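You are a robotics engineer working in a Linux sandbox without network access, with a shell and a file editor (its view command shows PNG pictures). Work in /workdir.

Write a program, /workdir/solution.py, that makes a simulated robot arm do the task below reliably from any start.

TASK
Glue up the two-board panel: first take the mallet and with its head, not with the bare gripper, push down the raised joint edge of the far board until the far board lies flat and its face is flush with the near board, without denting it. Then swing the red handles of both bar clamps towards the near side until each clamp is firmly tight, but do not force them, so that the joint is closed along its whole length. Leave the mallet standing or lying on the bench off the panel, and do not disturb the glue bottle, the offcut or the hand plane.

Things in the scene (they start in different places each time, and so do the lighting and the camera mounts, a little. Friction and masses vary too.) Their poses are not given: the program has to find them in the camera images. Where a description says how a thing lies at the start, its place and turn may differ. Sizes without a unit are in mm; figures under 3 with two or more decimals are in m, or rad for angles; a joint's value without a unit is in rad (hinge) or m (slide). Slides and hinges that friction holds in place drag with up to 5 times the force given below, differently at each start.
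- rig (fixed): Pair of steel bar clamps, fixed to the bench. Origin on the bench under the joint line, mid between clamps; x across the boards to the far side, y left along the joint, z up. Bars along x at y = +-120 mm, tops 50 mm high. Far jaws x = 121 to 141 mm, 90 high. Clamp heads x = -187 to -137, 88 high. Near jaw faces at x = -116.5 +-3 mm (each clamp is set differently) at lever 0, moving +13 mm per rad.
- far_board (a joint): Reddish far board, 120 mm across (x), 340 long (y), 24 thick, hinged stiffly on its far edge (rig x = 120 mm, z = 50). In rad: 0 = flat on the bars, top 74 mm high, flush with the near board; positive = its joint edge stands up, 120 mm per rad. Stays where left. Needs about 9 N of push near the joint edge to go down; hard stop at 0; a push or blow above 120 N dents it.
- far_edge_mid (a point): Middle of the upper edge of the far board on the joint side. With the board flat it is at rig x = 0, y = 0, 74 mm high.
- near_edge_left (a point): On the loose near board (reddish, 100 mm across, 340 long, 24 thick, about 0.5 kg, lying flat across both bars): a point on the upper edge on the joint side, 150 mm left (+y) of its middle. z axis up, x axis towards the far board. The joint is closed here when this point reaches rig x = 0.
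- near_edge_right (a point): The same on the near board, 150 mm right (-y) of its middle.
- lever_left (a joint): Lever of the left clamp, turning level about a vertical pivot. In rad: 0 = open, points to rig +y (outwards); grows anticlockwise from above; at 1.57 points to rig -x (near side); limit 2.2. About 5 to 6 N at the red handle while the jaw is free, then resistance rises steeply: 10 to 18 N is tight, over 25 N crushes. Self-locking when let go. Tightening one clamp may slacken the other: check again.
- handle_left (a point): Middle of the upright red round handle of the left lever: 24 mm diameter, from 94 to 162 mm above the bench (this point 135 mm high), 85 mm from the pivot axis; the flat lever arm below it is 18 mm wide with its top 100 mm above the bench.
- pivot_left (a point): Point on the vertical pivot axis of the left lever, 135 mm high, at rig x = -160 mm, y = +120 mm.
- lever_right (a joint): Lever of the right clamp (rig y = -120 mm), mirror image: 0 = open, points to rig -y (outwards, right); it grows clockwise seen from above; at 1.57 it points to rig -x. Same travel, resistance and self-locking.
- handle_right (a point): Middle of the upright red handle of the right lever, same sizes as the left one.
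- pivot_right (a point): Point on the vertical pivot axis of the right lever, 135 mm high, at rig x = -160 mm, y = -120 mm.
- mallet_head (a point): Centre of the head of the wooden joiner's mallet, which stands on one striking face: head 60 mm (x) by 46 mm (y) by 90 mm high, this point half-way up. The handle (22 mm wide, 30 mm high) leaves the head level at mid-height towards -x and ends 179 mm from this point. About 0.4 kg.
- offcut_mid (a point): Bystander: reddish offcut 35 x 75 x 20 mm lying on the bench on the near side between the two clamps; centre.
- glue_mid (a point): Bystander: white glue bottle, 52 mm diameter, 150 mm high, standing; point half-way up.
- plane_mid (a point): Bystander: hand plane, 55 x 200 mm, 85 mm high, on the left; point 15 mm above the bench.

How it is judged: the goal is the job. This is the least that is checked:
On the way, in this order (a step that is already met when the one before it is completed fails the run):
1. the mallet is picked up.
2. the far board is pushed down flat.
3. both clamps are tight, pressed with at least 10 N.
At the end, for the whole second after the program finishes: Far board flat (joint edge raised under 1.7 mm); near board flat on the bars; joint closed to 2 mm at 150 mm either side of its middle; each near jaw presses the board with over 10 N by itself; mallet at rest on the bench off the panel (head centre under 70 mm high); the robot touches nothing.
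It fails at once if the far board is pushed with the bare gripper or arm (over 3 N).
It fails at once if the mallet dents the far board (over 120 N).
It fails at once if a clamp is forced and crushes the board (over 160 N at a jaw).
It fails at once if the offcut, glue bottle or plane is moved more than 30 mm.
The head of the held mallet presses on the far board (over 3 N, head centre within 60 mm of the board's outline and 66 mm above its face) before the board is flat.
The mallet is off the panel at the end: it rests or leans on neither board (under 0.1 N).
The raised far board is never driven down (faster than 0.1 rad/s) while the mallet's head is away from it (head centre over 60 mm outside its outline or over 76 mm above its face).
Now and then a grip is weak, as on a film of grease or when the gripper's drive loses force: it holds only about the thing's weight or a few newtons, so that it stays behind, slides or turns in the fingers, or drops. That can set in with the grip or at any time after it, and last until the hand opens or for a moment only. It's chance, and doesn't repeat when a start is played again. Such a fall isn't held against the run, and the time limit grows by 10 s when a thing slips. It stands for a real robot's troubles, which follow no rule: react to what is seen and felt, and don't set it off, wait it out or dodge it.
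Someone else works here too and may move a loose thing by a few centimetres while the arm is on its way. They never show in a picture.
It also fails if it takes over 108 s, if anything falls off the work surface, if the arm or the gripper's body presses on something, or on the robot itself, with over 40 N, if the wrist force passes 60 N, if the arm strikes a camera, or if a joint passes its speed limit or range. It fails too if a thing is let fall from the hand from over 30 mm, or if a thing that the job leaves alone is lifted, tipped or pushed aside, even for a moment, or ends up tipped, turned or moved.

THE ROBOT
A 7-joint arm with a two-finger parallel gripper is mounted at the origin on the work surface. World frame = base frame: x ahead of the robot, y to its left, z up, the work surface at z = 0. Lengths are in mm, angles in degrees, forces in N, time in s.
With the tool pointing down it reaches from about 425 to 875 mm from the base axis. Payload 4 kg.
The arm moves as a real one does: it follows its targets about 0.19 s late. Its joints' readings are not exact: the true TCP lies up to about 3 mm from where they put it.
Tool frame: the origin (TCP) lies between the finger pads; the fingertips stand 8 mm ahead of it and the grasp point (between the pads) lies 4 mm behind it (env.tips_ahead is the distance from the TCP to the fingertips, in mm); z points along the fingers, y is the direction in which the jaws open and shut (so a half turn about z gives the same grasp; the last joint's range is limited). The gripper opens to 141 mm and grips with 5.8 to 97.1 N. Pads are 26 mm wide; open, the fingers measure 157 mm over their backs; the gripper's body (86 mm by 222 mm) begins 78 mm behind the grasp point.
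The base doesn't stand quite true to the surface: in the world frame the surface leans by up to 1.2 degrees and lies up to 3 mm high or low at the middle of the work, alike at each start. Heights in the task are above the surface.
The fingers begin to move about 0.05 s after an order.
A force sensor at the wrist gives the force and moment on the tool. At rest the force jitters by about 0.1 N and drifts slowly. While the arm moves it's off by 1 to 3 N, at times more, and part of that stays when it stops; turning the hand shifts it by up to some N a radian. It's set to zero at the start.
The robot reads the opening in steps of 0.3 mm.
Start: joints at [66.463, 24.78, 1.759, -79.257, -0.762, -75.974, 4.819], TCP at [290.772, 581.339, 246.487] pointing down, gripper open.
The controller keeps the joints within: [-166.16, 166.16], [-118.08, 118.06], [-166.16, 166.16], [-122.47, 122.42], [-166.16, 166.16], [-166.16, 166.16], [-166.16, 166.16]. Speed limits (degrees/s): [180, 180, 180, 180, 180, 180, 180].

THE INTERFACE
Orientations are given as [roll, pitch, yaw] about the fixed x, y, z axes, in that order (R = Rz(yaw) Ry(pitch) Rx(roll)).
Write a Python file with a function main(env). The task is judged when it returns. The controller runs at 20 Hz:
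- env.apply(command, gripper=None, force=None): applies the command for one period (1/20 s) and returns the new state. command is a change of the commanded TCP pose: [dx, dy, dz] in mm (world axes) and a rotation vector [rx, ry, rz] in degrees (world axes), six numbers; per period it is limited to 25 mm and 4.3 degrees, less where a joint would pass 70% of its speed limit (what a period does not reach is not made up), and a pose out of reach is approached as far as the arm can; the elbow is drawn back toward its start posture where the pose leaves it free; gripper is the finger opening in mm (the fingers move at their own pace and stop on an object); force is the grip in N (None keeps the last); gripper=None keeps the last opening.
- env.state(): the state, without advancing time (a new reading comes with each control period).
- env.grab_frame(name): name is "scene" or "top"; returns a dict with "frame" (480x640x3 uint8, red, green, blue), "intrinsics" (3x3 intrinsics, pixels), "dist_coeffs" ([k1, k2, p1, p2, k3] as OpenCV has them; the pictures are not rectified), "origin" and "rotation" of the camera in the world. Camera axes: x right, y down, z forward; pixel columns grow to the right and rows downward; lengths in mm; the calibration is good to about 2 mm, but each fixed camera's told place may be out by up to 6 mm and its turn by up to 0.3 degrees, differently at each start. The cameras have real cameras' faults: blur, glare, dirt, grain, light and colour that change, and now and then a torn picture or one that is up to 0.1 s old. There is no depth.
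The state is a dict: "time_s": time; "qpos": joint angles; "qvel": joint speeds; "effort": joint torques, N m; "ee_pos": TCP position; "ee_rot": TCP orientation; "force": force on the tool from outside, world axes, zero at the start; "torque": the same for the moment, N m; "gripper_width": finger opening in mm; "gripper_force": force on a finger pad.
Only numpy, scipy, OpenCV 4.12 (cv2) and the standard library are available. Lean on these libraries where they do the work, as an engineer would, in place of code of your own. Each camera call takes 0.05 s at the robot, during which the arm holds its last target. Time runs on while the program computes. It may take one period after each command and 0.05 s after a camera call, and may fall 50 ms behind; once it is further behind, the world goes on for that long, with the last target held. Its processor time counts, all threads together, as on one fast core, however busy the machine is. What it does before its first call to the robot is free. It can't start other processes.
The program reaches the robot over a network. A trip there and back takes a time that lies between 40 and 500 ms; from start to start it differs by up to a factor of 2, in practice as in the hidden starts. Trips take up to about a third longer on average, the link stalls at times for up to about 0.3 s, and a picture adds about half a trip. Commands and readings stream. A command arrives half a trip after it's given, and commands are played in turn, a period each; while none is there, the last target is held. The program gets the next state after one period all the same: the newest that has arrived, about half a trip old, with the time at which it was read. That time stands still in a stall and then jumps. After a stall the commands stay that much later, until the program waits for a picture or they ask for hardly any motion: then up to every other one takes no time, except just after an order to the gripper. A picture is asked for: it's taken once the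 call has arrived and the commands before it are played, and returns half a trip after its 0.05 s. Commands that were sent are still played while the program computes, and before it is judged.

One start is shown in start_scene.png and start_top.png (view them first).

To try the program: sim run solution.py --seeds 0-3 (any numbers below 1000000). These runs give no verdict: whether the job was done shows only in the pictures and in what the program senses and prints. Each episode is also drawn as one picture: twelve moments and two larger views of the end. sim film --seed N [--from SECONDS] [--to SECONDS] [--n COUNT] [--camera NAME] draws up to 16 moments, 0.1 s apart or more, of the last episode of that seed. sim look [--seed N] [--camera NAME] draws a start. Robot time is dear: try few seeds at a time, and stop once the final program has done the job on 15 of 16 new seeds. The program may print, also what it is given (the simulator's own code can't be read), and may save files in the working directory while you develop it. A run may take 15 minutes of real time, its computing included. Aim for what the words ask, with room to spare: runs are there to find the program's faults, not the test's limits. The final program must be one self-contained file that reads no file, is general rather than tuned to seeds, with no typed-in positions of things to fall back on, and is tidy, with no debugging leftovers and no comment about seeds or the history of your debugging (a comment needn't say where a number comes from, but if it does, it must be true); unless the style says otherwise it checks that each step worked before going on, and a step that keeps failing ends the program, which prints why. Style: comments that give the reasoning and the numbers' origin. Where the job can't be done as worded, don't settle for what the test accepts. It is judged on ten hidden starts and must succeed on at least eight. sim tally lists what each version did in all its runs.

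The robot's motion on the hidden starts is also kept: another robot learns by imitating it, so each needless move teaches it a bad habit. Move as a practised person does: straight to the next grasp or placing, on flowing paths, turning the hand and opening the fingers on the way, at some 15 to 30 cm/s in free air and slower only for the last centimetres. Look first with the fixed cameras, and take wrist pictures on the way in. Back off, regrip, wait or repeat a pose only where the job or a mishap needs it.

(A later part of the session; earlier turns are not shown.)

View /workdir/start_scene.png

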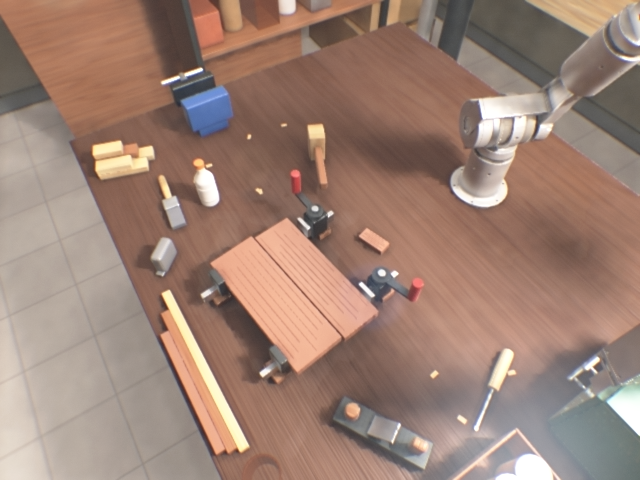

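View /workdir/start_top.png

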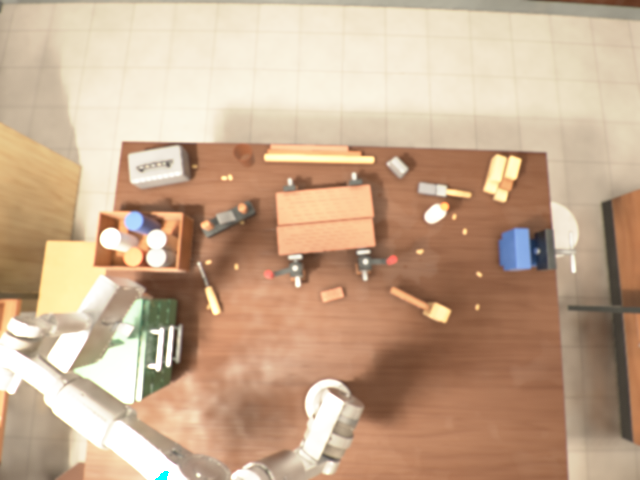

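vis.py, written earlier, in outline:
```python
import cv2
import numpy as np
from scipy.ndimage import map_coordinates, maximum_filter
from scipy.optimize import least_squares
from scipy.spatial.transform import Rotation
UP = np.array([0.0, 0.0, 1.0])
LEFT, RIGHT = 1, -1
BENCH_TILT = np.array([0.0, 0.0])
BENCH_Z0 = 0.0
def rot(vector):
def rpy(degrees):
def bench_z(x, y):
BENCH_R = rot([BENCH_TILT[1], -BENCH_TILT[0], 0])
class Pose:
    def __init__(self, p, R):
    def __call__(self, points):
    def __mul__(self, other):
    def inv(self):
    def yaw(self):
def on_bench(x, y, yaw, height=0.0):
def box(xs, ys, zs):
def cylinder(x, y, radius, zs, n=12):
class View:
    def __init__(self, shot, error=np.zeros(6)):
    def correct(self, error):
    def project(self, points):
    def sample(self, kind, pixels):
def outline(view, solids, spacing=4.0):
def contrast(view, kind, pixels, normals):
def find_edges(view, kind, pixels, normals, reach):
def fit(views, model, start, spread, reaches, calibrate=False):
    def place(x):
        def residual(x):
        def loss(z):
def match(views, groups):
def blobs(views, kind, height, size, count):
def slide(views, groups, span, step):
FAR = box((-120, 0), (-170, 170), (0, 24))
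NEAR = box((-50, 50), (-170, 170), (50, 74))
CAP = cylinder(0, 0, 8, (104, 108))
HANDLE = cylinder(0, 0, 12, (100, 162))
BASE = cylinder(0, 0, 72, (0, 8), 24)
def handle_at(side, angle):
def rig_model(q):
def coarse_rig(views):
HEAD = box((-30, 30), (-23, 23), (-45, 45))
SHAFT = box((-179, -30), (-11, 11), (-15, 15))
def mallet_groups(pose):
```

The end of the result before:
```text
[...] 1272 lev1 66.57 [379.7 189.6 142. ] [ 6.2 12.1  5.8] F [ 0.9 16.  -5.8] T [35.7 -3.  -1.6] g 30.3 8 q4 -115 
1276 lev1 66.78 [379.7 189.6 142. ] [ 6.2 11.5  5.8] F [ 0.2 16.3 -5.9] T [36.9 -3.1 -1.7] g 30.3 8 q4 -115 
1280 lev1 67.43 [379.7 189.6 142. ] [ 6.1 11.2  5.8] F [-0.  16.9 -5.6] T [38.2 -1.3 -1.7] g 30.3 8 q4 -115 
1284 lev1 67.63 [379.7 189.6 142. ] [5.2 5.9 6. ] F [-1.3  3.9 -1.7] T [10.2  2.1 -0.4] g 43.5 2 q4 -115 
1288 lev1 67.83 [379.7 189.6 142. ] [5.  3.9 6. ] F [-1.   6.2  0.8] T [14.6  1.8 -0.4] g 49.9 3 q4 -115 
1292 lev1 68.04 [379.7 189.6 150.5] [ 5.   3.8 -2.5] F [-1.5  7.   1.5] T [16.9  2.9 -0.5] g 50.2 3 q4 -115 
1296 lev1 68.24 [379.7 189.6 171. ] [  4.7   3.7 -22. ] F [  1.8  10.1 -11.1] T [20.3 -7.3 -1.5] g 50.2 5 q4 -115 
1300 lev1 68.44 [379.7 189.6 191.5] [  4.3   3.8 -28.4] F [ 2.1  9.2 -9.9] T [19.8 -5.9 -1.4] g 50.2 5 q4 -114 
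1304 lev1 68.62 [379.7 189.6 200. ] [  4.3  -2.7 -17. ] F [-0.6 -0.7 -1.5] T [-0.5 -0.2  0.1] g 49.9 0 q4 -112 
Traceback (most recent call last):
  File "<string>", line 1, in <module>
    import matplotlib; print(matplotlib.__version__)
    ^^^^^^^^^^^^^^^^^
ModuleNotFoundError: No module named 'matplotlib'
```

```bash
cd /workdir; cat > an2.py <<'E'
import pickle,sys
from vis import *
np.set_printoptions(precision=2,suppress=True,linewidth=220)
q,m,log,pics=pickle.load(open('data/exp_627.pkl','rb'))
P=np.array([l['ee_pos'] for l in log]);R=np.array([rpy(l['ee_rot']) for l in log]);Q=np.radians([l['qpos'] for l in log])
def res(x):
    w=P-x[0]*R[:,:,2]-[0,0,x[1]]
    return np.linalg.norm(w,axis=1)-np.sqrt(x[2]**2+x[3]**2+2*x[2]*x[3]*np.cos(Q[:,3]))
r=least_squares(res,[350,300,480,450]);print(r.x,r.fun.std());x=r.x
for a in (122.4,118,116,114):print(a,np.sqrt(x[2]**2+x[3]**2+2*x[2]*x[3]*np.cos(np.radians(a))))
for i in range(0,len(log),60):
    l=log[i];print(l['ph'],l['qpos'],np.degrees(np.arctan2(P[i,1],P[i,0]))-l['ee_rot'][2],np.degrees(Rotation.from_matrix(R[i]@l['cmdR'].T).as_rotvec()))
for ph in('lev-1','lev1'):
  L=[l for l in log if l['ph']==ph]; f0=L[0]['force'];t0=L[0]['torque']
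  for l in L[::12]:
    Rr=rpy(l['ee_rot']);f=Rr.T@(l['force']-f0);t=Rr.T@(l['torque']-t0)
    loc=on_bench(*q[:3]).inv()(l['ee_pos']);s=int(ph[3:]);d=np.array([-160-loc[0],s*loc[1]-120])
    print(ph,f,t,'off %.1f lever %.0f'%(1000*t[2]/f[1],1000*t[0]/f[1]),'r %.1f a %.3f'%(np.hypot(*d),np.arctan2(*d)),np.degrees(Rotation.from_matrix(Rr@l['cmdR'].T).as_rotvec()))
D=pickle.load(open('data/cap_222467961.pkl','rb'))
cv2.imwrite('pics/z2.png',np.hstack([cv2.resize(D['f'][0]['frame'][30:230,90:290],None,fx=4,fy=4,interpolation=cv2.INTER_CUBIC),cv2.resize(D['f'][1]['frame'][150:310,410:570],None,fx=5,fy=5,interpolation=cv2.INTER_CUBIC)])[...,::-1])
E
python3 an2.py
```

View /workdir/pics/z.png

View /workdir/pics/z2.png

```text
[389.38 270.   521.65 437.79] 6.742292074427093
122.4 468.01909666555724
118 499.3488363481824
116 513.3753046826373
114 527.2599815707297
go [ 66.67  25.06   1.96 -79.54  -0.75 -75.84   4.93] 0.11090392185031561 [0.   0.01 0.02]
go [ 25.54  18.45 -14.25 -87.21   4.79 -74.5  -11.82] -12.551713572976128 [ 0.22 -0.39  2.84]
go [-20.31  23.05 -19.59 -87.43   7.72 -70.53  27.42] 29.0664858194355 [-0.43 -0.11 -0.26]
lift [-28.82  28.43  -7.69 -99.27   4.27 -52.29  30.21] 29.060754483370296 [-0.41 -0.1  -0.26]
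carry [-12.15  16.26   2.36 -90.    -1.08 -73.53  58.89] 53.166267584157055 [-0.41 -0.16 -0.34]
push [  8.01  29.02   4.13 -83.18  -2.63 -67.95  81.01] 74.82439188613334 [-0.44 -0.02 -0.26]
push [  9.3   29.98   2.21 -83.75  -1.68 -66.29  80.29] 74.83234726118629 [-0.42 -0.1  -0.27]
push [  9.81  30.38   1.48 -84.18  -1.39 -65.16  80.11] 74.87488100024537 [-0.45 -0.39 -0.31]
back [  1.39  20.55  -1.3  -84.33  -0.02 -74.9   68.65] 64.14606298452534 [-0.48 -0.23 -0.34]
down [-30.59  27.08  -5.26 -99.19   2.66 -53.55  31.57] 29.09180196604742 [-0.38 -0.1  -0.28]
down [ -32.12   27.67   -3.2  -100.33    1.48  -51.42   32.57] 29.070863455612596 [-0.62 -0.32 -0.3 ]
to-1 [ -30.42   11.32    7.64 -101.68   -1.49  -66.58  -22.04] -28.771610116543485 [  0.09  -0.54 -37.59]
lev-1 [ -13.62   11.43    3.3  -111.9    -0.24  -56.75  -78.88] -84.7753533358638 [  0.46   0.01 -10.18]
lev-1 [  -3.71    9.56   -5.46 -114.42    1.29  -59.72  -33.56] -38.67880589724959 [ -1.36  -1.43 -11.34]
lev-1 [  -1.14   10.07   -6.55 -114.07    1.41  -62.16  -19.61] -24.851319399428622 [ -2.07  -1.19 -11.65]
lev-1 [   1.48   10.46   -7.17 -113.94    1.38  -63.96   -5.26] -10.6582412902434 [ -2.63  -0.82 -11.78]
to1 [   3.63    6.93   -6.45 -109.57    1.91  -72.63    2.93] -1.7779126293721044 [-1.2   0.65 -3.2 ]
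to1 [  36.86   17.71   -0.85 -103.49   -0.04  -59.15  131.63] 126.40496174332455 [ -0.45   0.07 -12.19]
lev1 [  37.33   12.07    0.33 -111.28   -0.5   -56.11   94.83] 88.60446504501805 [  0.16  -0.62 -18.03]
lev1 [  39.34    9.93   -2.8  -114.03    0.23  -55.41   74.59] 68.78071332268917 [  0.22  -0.67 -13.02]
lev1 [  39.83    9.01   -4.68 -115.2     0.59  -55.45   60.78] 55.141696302710145 [  0.38  -1.23 -12.92]
lev1 [  38.49    9.15   -5.08 -114.95    1.29  -57.16   46.85] 41.94176843233267 [  0.42  -1.61 -13.23]
lev-1 [0. 0. 0.] [0. 0. 0.] off nan lever nan r 85.2 a 0.140 [  0.4   -0.12 -12.19]
lev-1 [ 0.2  -5.8  -4.54] [ 1.32  0.12 -0.  ] off 0.8 lever -228 r 84.7 a 0.155 [  0.46   0.02 -11.2 ]
lev-1 [-0.89  0.11 -0.02] [ 0.01 -0.    0.01] off 44.5 lever 47 r 84.8 a 0.225 [ 0.34 -0.32 -6.14]
lev-1 [1.95 4.96 3.77] [-1.06  0.39 -0.01] off -3.0 lever -213 r 84.2 a 0.386 [ 0.11 -1.11 -6.2 ]
lev-1 [0.16 5.45 1.48] [-1.29  0.4  -0.03] off -5.3 lever -237 r 84.4 a 0.584 [-0.75 -2.86 -6.02]
lev-1 [1.42 5.2  0.45] [-1.27  0.45 -0.01] off -2.6 lever -243 r 84.6 a 0.764 [ -1.21  -1.52 -10.98]
lev-1 [ 1.62  5.21 -0.6 ] [-1.24  0.5  -0.02] off -4.8 lever -239 r 84.6 a 0.806 [ -1.35  -1.43 -11.33]
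lev-1 [ 2.04  5.09 -1.03] [-1.22  0.55 -0.03] off -5.0 lever -240 r 84.6 a 0.843 [ -1.47  -1.44 -11.3 ]
lev-1 [ 0.82  5.44 -1.34] [-1.33  0.39 -0.01] off -1.7 lever -244 r 84.6 a 0.882 [ -1.62  -1.4  -11.27]
lev-1 [ 0.35  6.15 -2.64] [-1.41  0.26 -0.01] off -1.1 lever -229 r 84.6 a 0.922 [ -1.75  -1.35 -11.24]
lev-1 [-0.85  6.68 -2.98] [-1.51  0.12 -0.  ] off -0.3 lever -226 r 84.6 a 0.964 [ -1.91  -1.26 -11.51]
lev-1 [-1.18  6.8  -3.73] [-1.57  0.01  0.01] off 1.3 lever -231 r 84.6 a 1.004 [ -2.06  -1.19 -11.68]
lev-1 [-1.82  6.92 -4.21] [-1.67 -0.14  0.02] off 3.5 lever -242 r 84.6 a 1.047 [ -2.18  -1.1  -11.72]
lev-1 [-2.01  8.08 -4.47] [-1.88 -0.25  0.03] off 4.0 lever -232 r 84.6 a 1.086 [ -2.3   -1.04 -11.7 ]
lev-1 [-2.55  8.14 -5.12] [-1.94 -0.37  0.04] off 5.5 lever -239 r 84.7 a 1.129 [ -2.41  -0.94 -11.72]
lev-1 [-3.06  8.56 -4.85] [-2.12 -0.39  0.04] off 5.2 lever -247 r 84.8 a 1.169 [ -2.5   -0.85 -11.65]
lev-1 [-3.1  11.53 -4.13] [-2.65 -0.3   0.04] off 3.3 lever -230 r 84.7 a 1.202 [ -2.61  -0.83 -11.7 ]
lev-1 [-2.54 14.58 -3.44] [-3.18 -0.18  0.03] off 2.0 lever -218 r 84.6 a 1.236 [ -2.73  -0.8  -11.83]
lev-1 [-1.93 16.09 -2.99] [-3.56 -0.08  0.  ] off 0.3 lever -221 r 84.6 a 1.262 [ -3.03  -0.63 -13.16]
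lev-1 [ 0.56  9.41 -2.34] [-2.15  0.41 -0.01] off -1.5 lever -229 r 81.2 a 1.364 [ -2.39  -0.45 -12.18]
lev-1 [ 0.89 11.4  10.72] [-2.15  0.64  0.01] off 1.1 lever -188 r 84.0 a 1.377 [ -2.42   0.22 -12.15]
lev1 [0. 0. 0.] [0. 0. 0.] off nan lever nan r 83.6 a 0.044 [ -0.45   0.08 -12.19]
lev1 [ 0.01  4.78 -3.48] [-1.17 -0.01  0.  ] off 0.3 lever -244 r 84.6 a 0.064 [ -0.44   0.24 -12.77]
lev1 [-1.44 -2.09  0.41] [ 0.26 -0.1   0.01] off -4.2 lever -126 r 83.3 a 0.135 [ -0.29  -0.24 -18.45]
lev1 [-0.57 -6.16  3.77] [ 1.21 -0.26 -0.  ] off 0.1 lever -196 r 82.7 a 0.324 [ -0.07  -0.55 -18.  ]
lev1 [-3.45 -6.09  4.41] [ 1.23 -0.55 -0.01] off 2.3 lever -203 r 82.7 a 0.535 [  0.09  -0.59 -18.11]
lev1 [-3.78 -5.42  3.13] [ 1.26 -0.69 -0.02] off 3.6 lever -233 r 82.6 a 0.748 [  0.16  -0.65 -15.51]
lev1 [-4.12 -5.78  3.01] [ 1.21 -1.   -0.04] off 7.4 lever -209 r 82.4 a 0.836 [  0.16  -0.67 -12.78]
lev1 [-4.79 -6.03  2.61] [ 1.22 -1.08 -0.05] off 9.0 lever -202 r 82.3 a 0.879 [  0.18  -0.66 -12.76]
lev1 [-4.3  -6.16  1.53] [ 1.23 -1.01 -0.04] off 6.2 lever -200 r 81.9 a 0.918 [  0.19  -0.68 -13.01]
lev1 [-4.66 -6.23  1.11] [ 1.24 -1.12 -0.05] off 7.8 lever -199 r 81.9 a 0.962 [  0.21  -0.67 -12.99]
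lev1 [-4.57 -6.47  0.82] [ 1.24 -1.06 -0.05] off 7.1 lever -192 r 81.5 a 1.005 [  0.22  -0.69 -13.06]
lev1 [-5.07 -6.07  0.36] [ 1.25 -1.14 -0.05] off 8.6 lever -206 r 81.3 a 1.050 [  0.23  -0.68 -13.03]
lev1 [-4.12 -5.93 -0.26] [ 1.25 -1.06 -0.04] off 6.4 lever -210 r 81.0 a 1.097 [  0.24  -0.69 -13.  ]
lev1 [-4.61 -6.06 -0.21] [ 1.26 -1.11 -0.04] off 6.8 lever -207 r 80.8 a 1.142 [  0.26  -0.74 -13.  ]
lev1 [-4.45 -5.88 -0.41] [ 1.26 -0.97 -0.03] off 5.3 lever -215 r 80.2 a 1.174 [  0.45  -1.17 -12.94]
lev1 [-3.36 -6.16 -1.41] [ 1.29 -0.77 -0.01] off 2.2 lever -209 r 80.4 a 1.224 [  0.34  -1.25 -12.91]
lev1 [-3.15 -6.92 -2.22] [ 1.47 -0.73 -0.01] off 1.9 lever -212 r 80.5 a 1.274 [  0.27  -1.3  -12.91]
lev1 [-2.08 -8.32  1.94] [ 1.95 -0.51  0.01] off -1.3 lever -235 r 80.3 a 1.308 [  0.32  -1.43 -13.  ]
lev1 [ -2.29 -11.06   4.1 ] [ 2.41 -0.47  0.04] off -3.9 lever -218 r 80.2 a 1.337 [  0.36  -1.51 -13.23]
lev1 [ -1.78 -13.38   4.63] [ 2.89 -0.43  0.04] off -3.4 lever -216 r 79.9 a 1.364 [  0.4   -1.58 -13.22]
lev1 [ -2.71 -15.41   5.12] [ 3.33 -0.42  0.07] off -4.2 lever -216 r 79.7 a 1.391 [  0.44  -1.63 -13.21]
lev1 [ -2.12 -16.67   5.67] [ 3.72 -0.41  0.07] off -4.4 lever -223 r 79.5 a 1.415 [  0.49  -1.45 -11.69]
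lev1 [-2.01 -6.35 -1.35] [ 1.49 -0.48 -0.01] off 1.6 lever -234 r 80.0 a 1.512 [ -0.13  -1.05 -11.62]
lev1 [ 0.67 -9.94  9.77] [2.06 0.19 0.06] off -5.7 lever -207 r 80.8 a 1.513 [ -0.3   -0.73 -12.17]
/workdir/an2.py:18: RuntimeWarning: invalid value encountered in scalar divide
  print(ph,f,t,'off %.1f lever %.0f'%(1000*t[2]/f[1],1000*t[0]/f[1]),'r %.1f a %.3f'%(np.hypot(*d),np.arctan2(*d)),np.degrees(Rotation.from_matrix(Rr@l['cmdR'].T).as_rotvec()))
```

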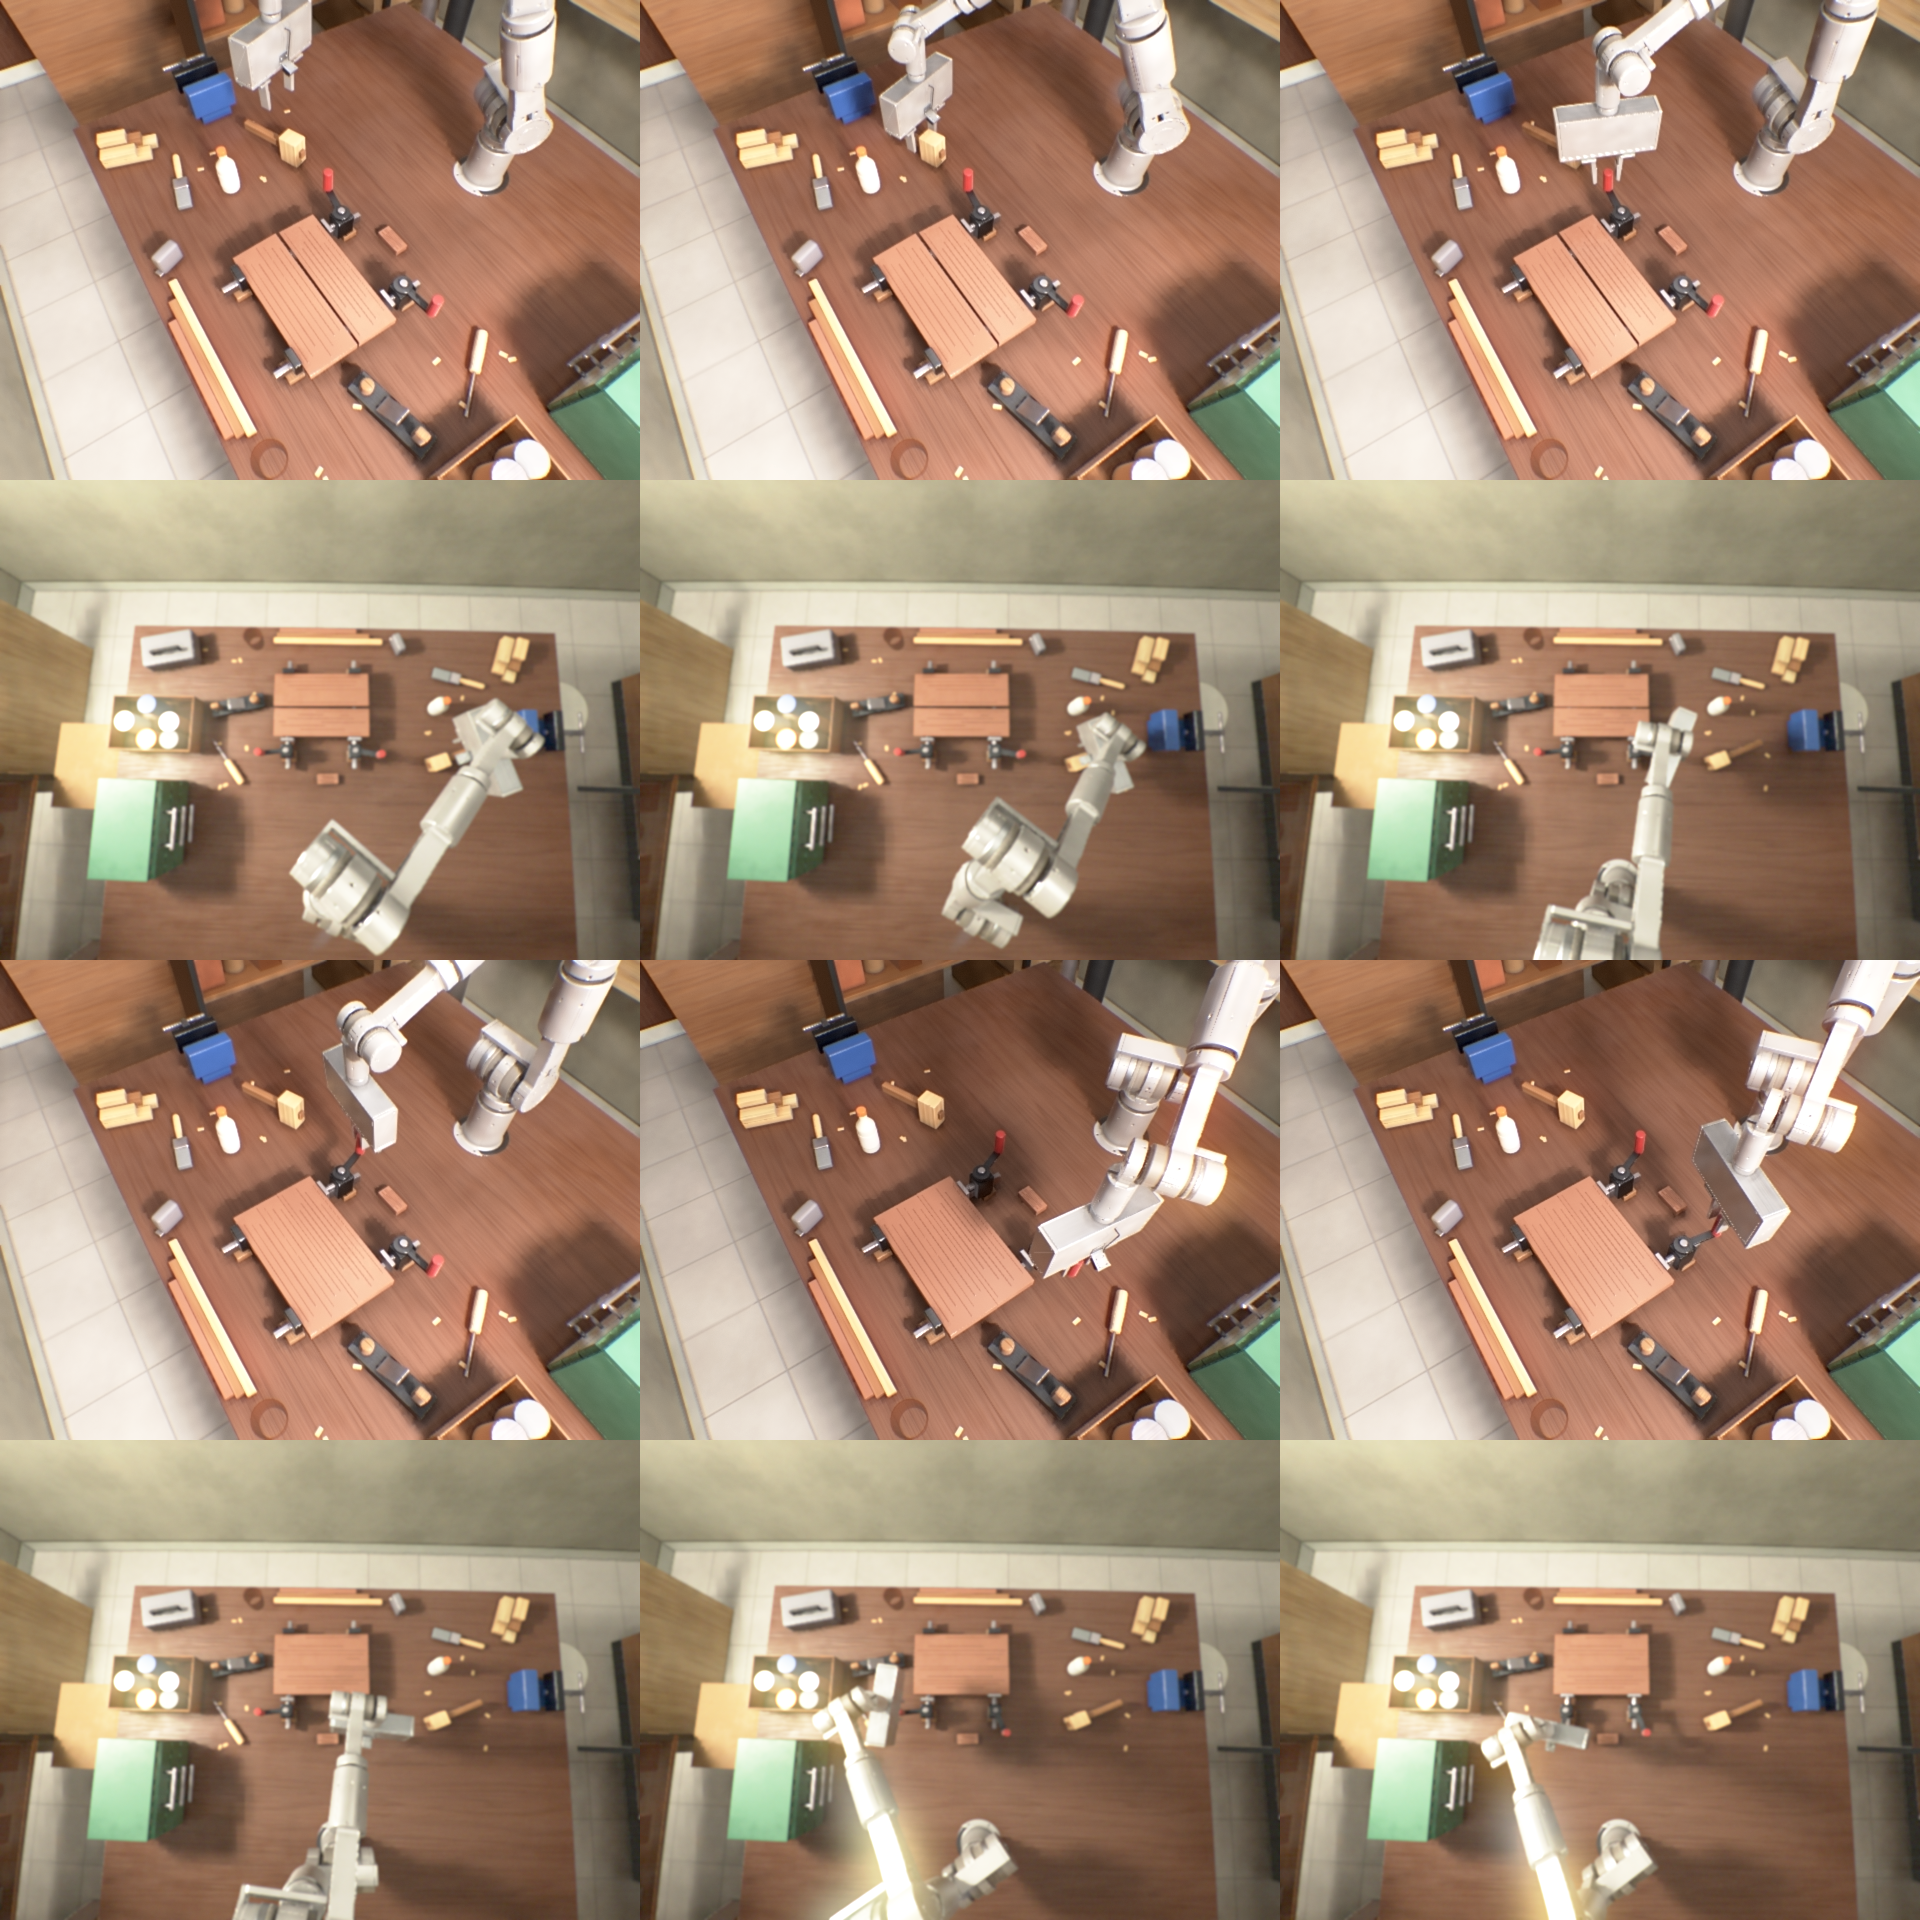

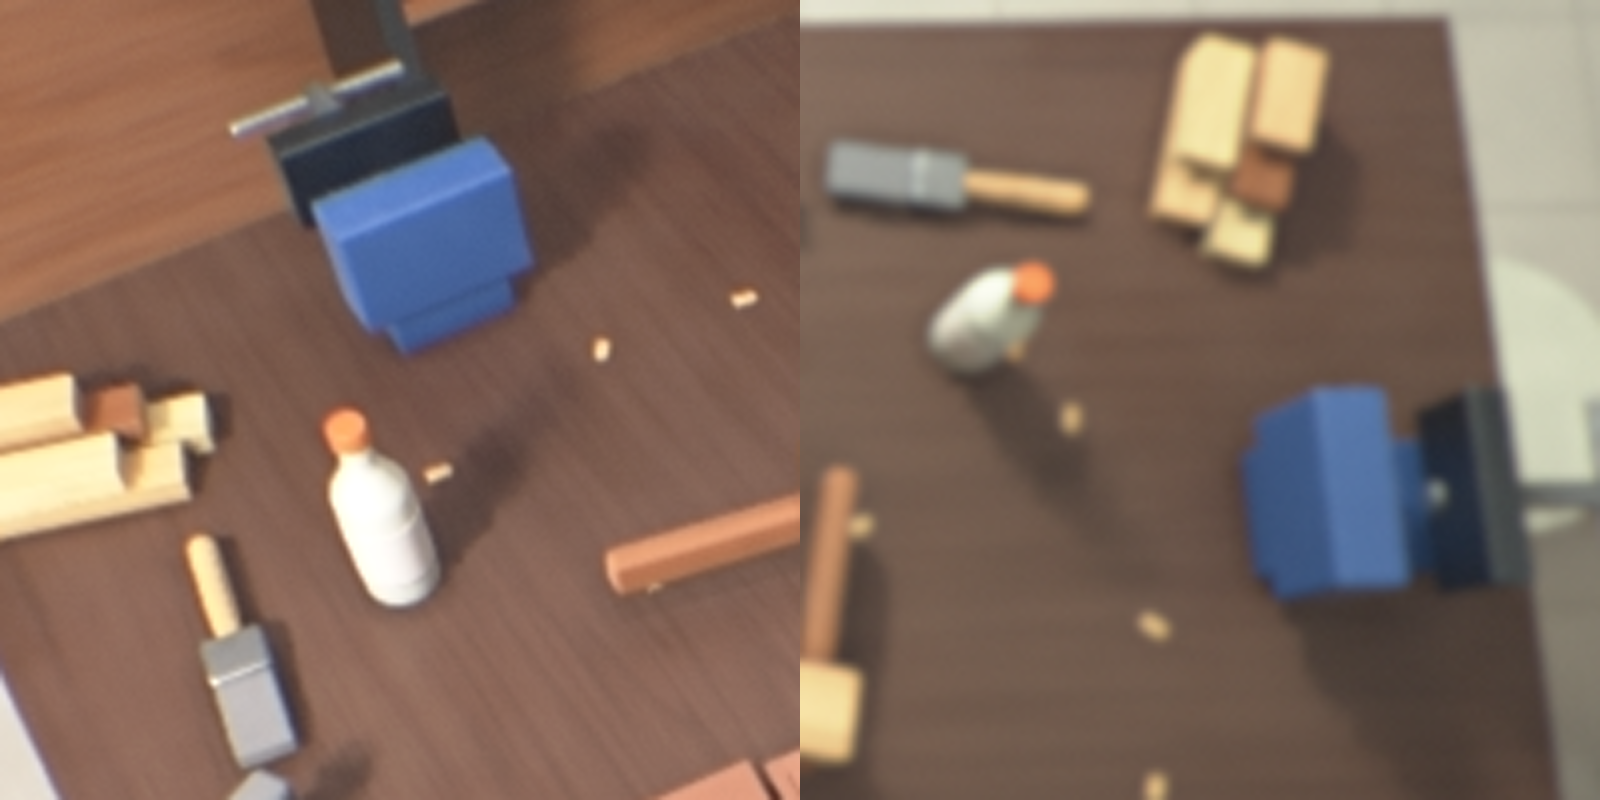

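```bash
cd /workdir; cat > an3.py <<'E'
import pickle,sys
from vis import *
np.set_printoptions(precision=2,suppress=True,linewidth=220)
q,m,log,pics=pickle.load(open('data/exp_627.pkl','rb'))
log=log[::5]
P=np.array([l['ee_pos'] for l in log]);R=np.array([rpy(l['ee_rot']) for l in log]);Q=np.radians([l['qpos'] for l in log])
import itertools
def fk(q,x,sg):
    T=np.eye(3)[None].repeat(len(q),0);p=np.zeros((len(q),3))
    offs=[[0,0,0],[x[4],0,x[0]],[0,0,0],[x[5],x[8],x[1]],[x[6],0,0],[0,0,x[2]],[x[7],x[9],0]]
    for j,ax in enumerate('zyzyzyz'):
        p=p+T@np.array(offs[j],float);T=T@Rotation.from_euler(ax,(sg[j]*q[:,j])[:,None]).as_matrix()
    return p+T@np.array([0,0,x[3]]),T
best=min(((np.abs(fk(Q,np.ones(10),sg)[1][:,:,2]-R[:,:,2]).mean(),sg) for sg in itertools.product([1],[1],[1,-1],[1,-1],[1,-1],[1,-1],[1])));print(best);sg=best[1]
r=least_squares(lambda x:(fk(Q,x,sg)[0]-P).ravel(),[300,500,430,380,0,0,0,0,0,0]);print(r.x,r.fun.std());x=r.x
for a in (122.4,121,120,118):
  o=[]
  for z in (30,75,145,200):
    f=lambda q2:fk(np.radians([[0,q2[0],0,-a,0,-(180-q2[0]-a),0]]),x,sg)[0][0]
    s=least_squares(lambda q2:f(q2)[2]-z,[15]);p=f(s.x);o.append((np.hypot(*p[:2]).round(),s.x.round()))
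  print(a,o)
D=pickle.load(open('data/cap_222467961.pkl','rb'));vs=[View(f) for f in D['f'][:2]]
for a,b in (((174.5,90),(512,227.6)),((218,71),(516,268)),((176.5,136),(457,209.5))):
    print(least_squares(lambda p:np.r_[vs[0].project(p)-a,vs[1].project(p)-b],[500,-600,100]).x)
print(np.array2string(fk(np.radians([[66.463, 24.78, 1.759, -79.257, -0.762, -75.974, 4.819]]),x,sg)[0]))
E
python3 an3.py
```

```text
(np.float64(2.1095536641170867e-16), (1, 1, 1, -1, 1, -1, 1))
[277.95 512.88 443.03 385.39   1.42  -2.52   3.75  -0.13   5.16 -53.58] 4.576296611594179
122.4 [(np.float64(442.0), array([19.])), (np.float64(426.0), array([13.])), (np.float64(388.0), array([3.])), (np.float64(346.0), array([-6.]))]
121 [(np.float64(453.0), array([20.])), (np.float64(436.0), array([14.])), (np.float64(400.0), array([4.])), (np.float64(359.0), array([-4.]))]
120 [(np.float64(460.0), array([20.])), (np.float64(444.0), array([15.])), (np.float64(408.0), array([5.])), (np.float64(369.0), array([-3.]))]
118 [(np.float64(475.0), array([22.])), (np.float64(459.0), array([16.])), (np.float64(425.0), array([7.])), (np.float64(387.0), array([-1.]))]
[ 621.86 -616.89  112.98]
[ 481.82 -613.47  121.2 ]
[ 691.47 -425.2   129.2 ]
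[[289.53 576.82 248.33]]
```

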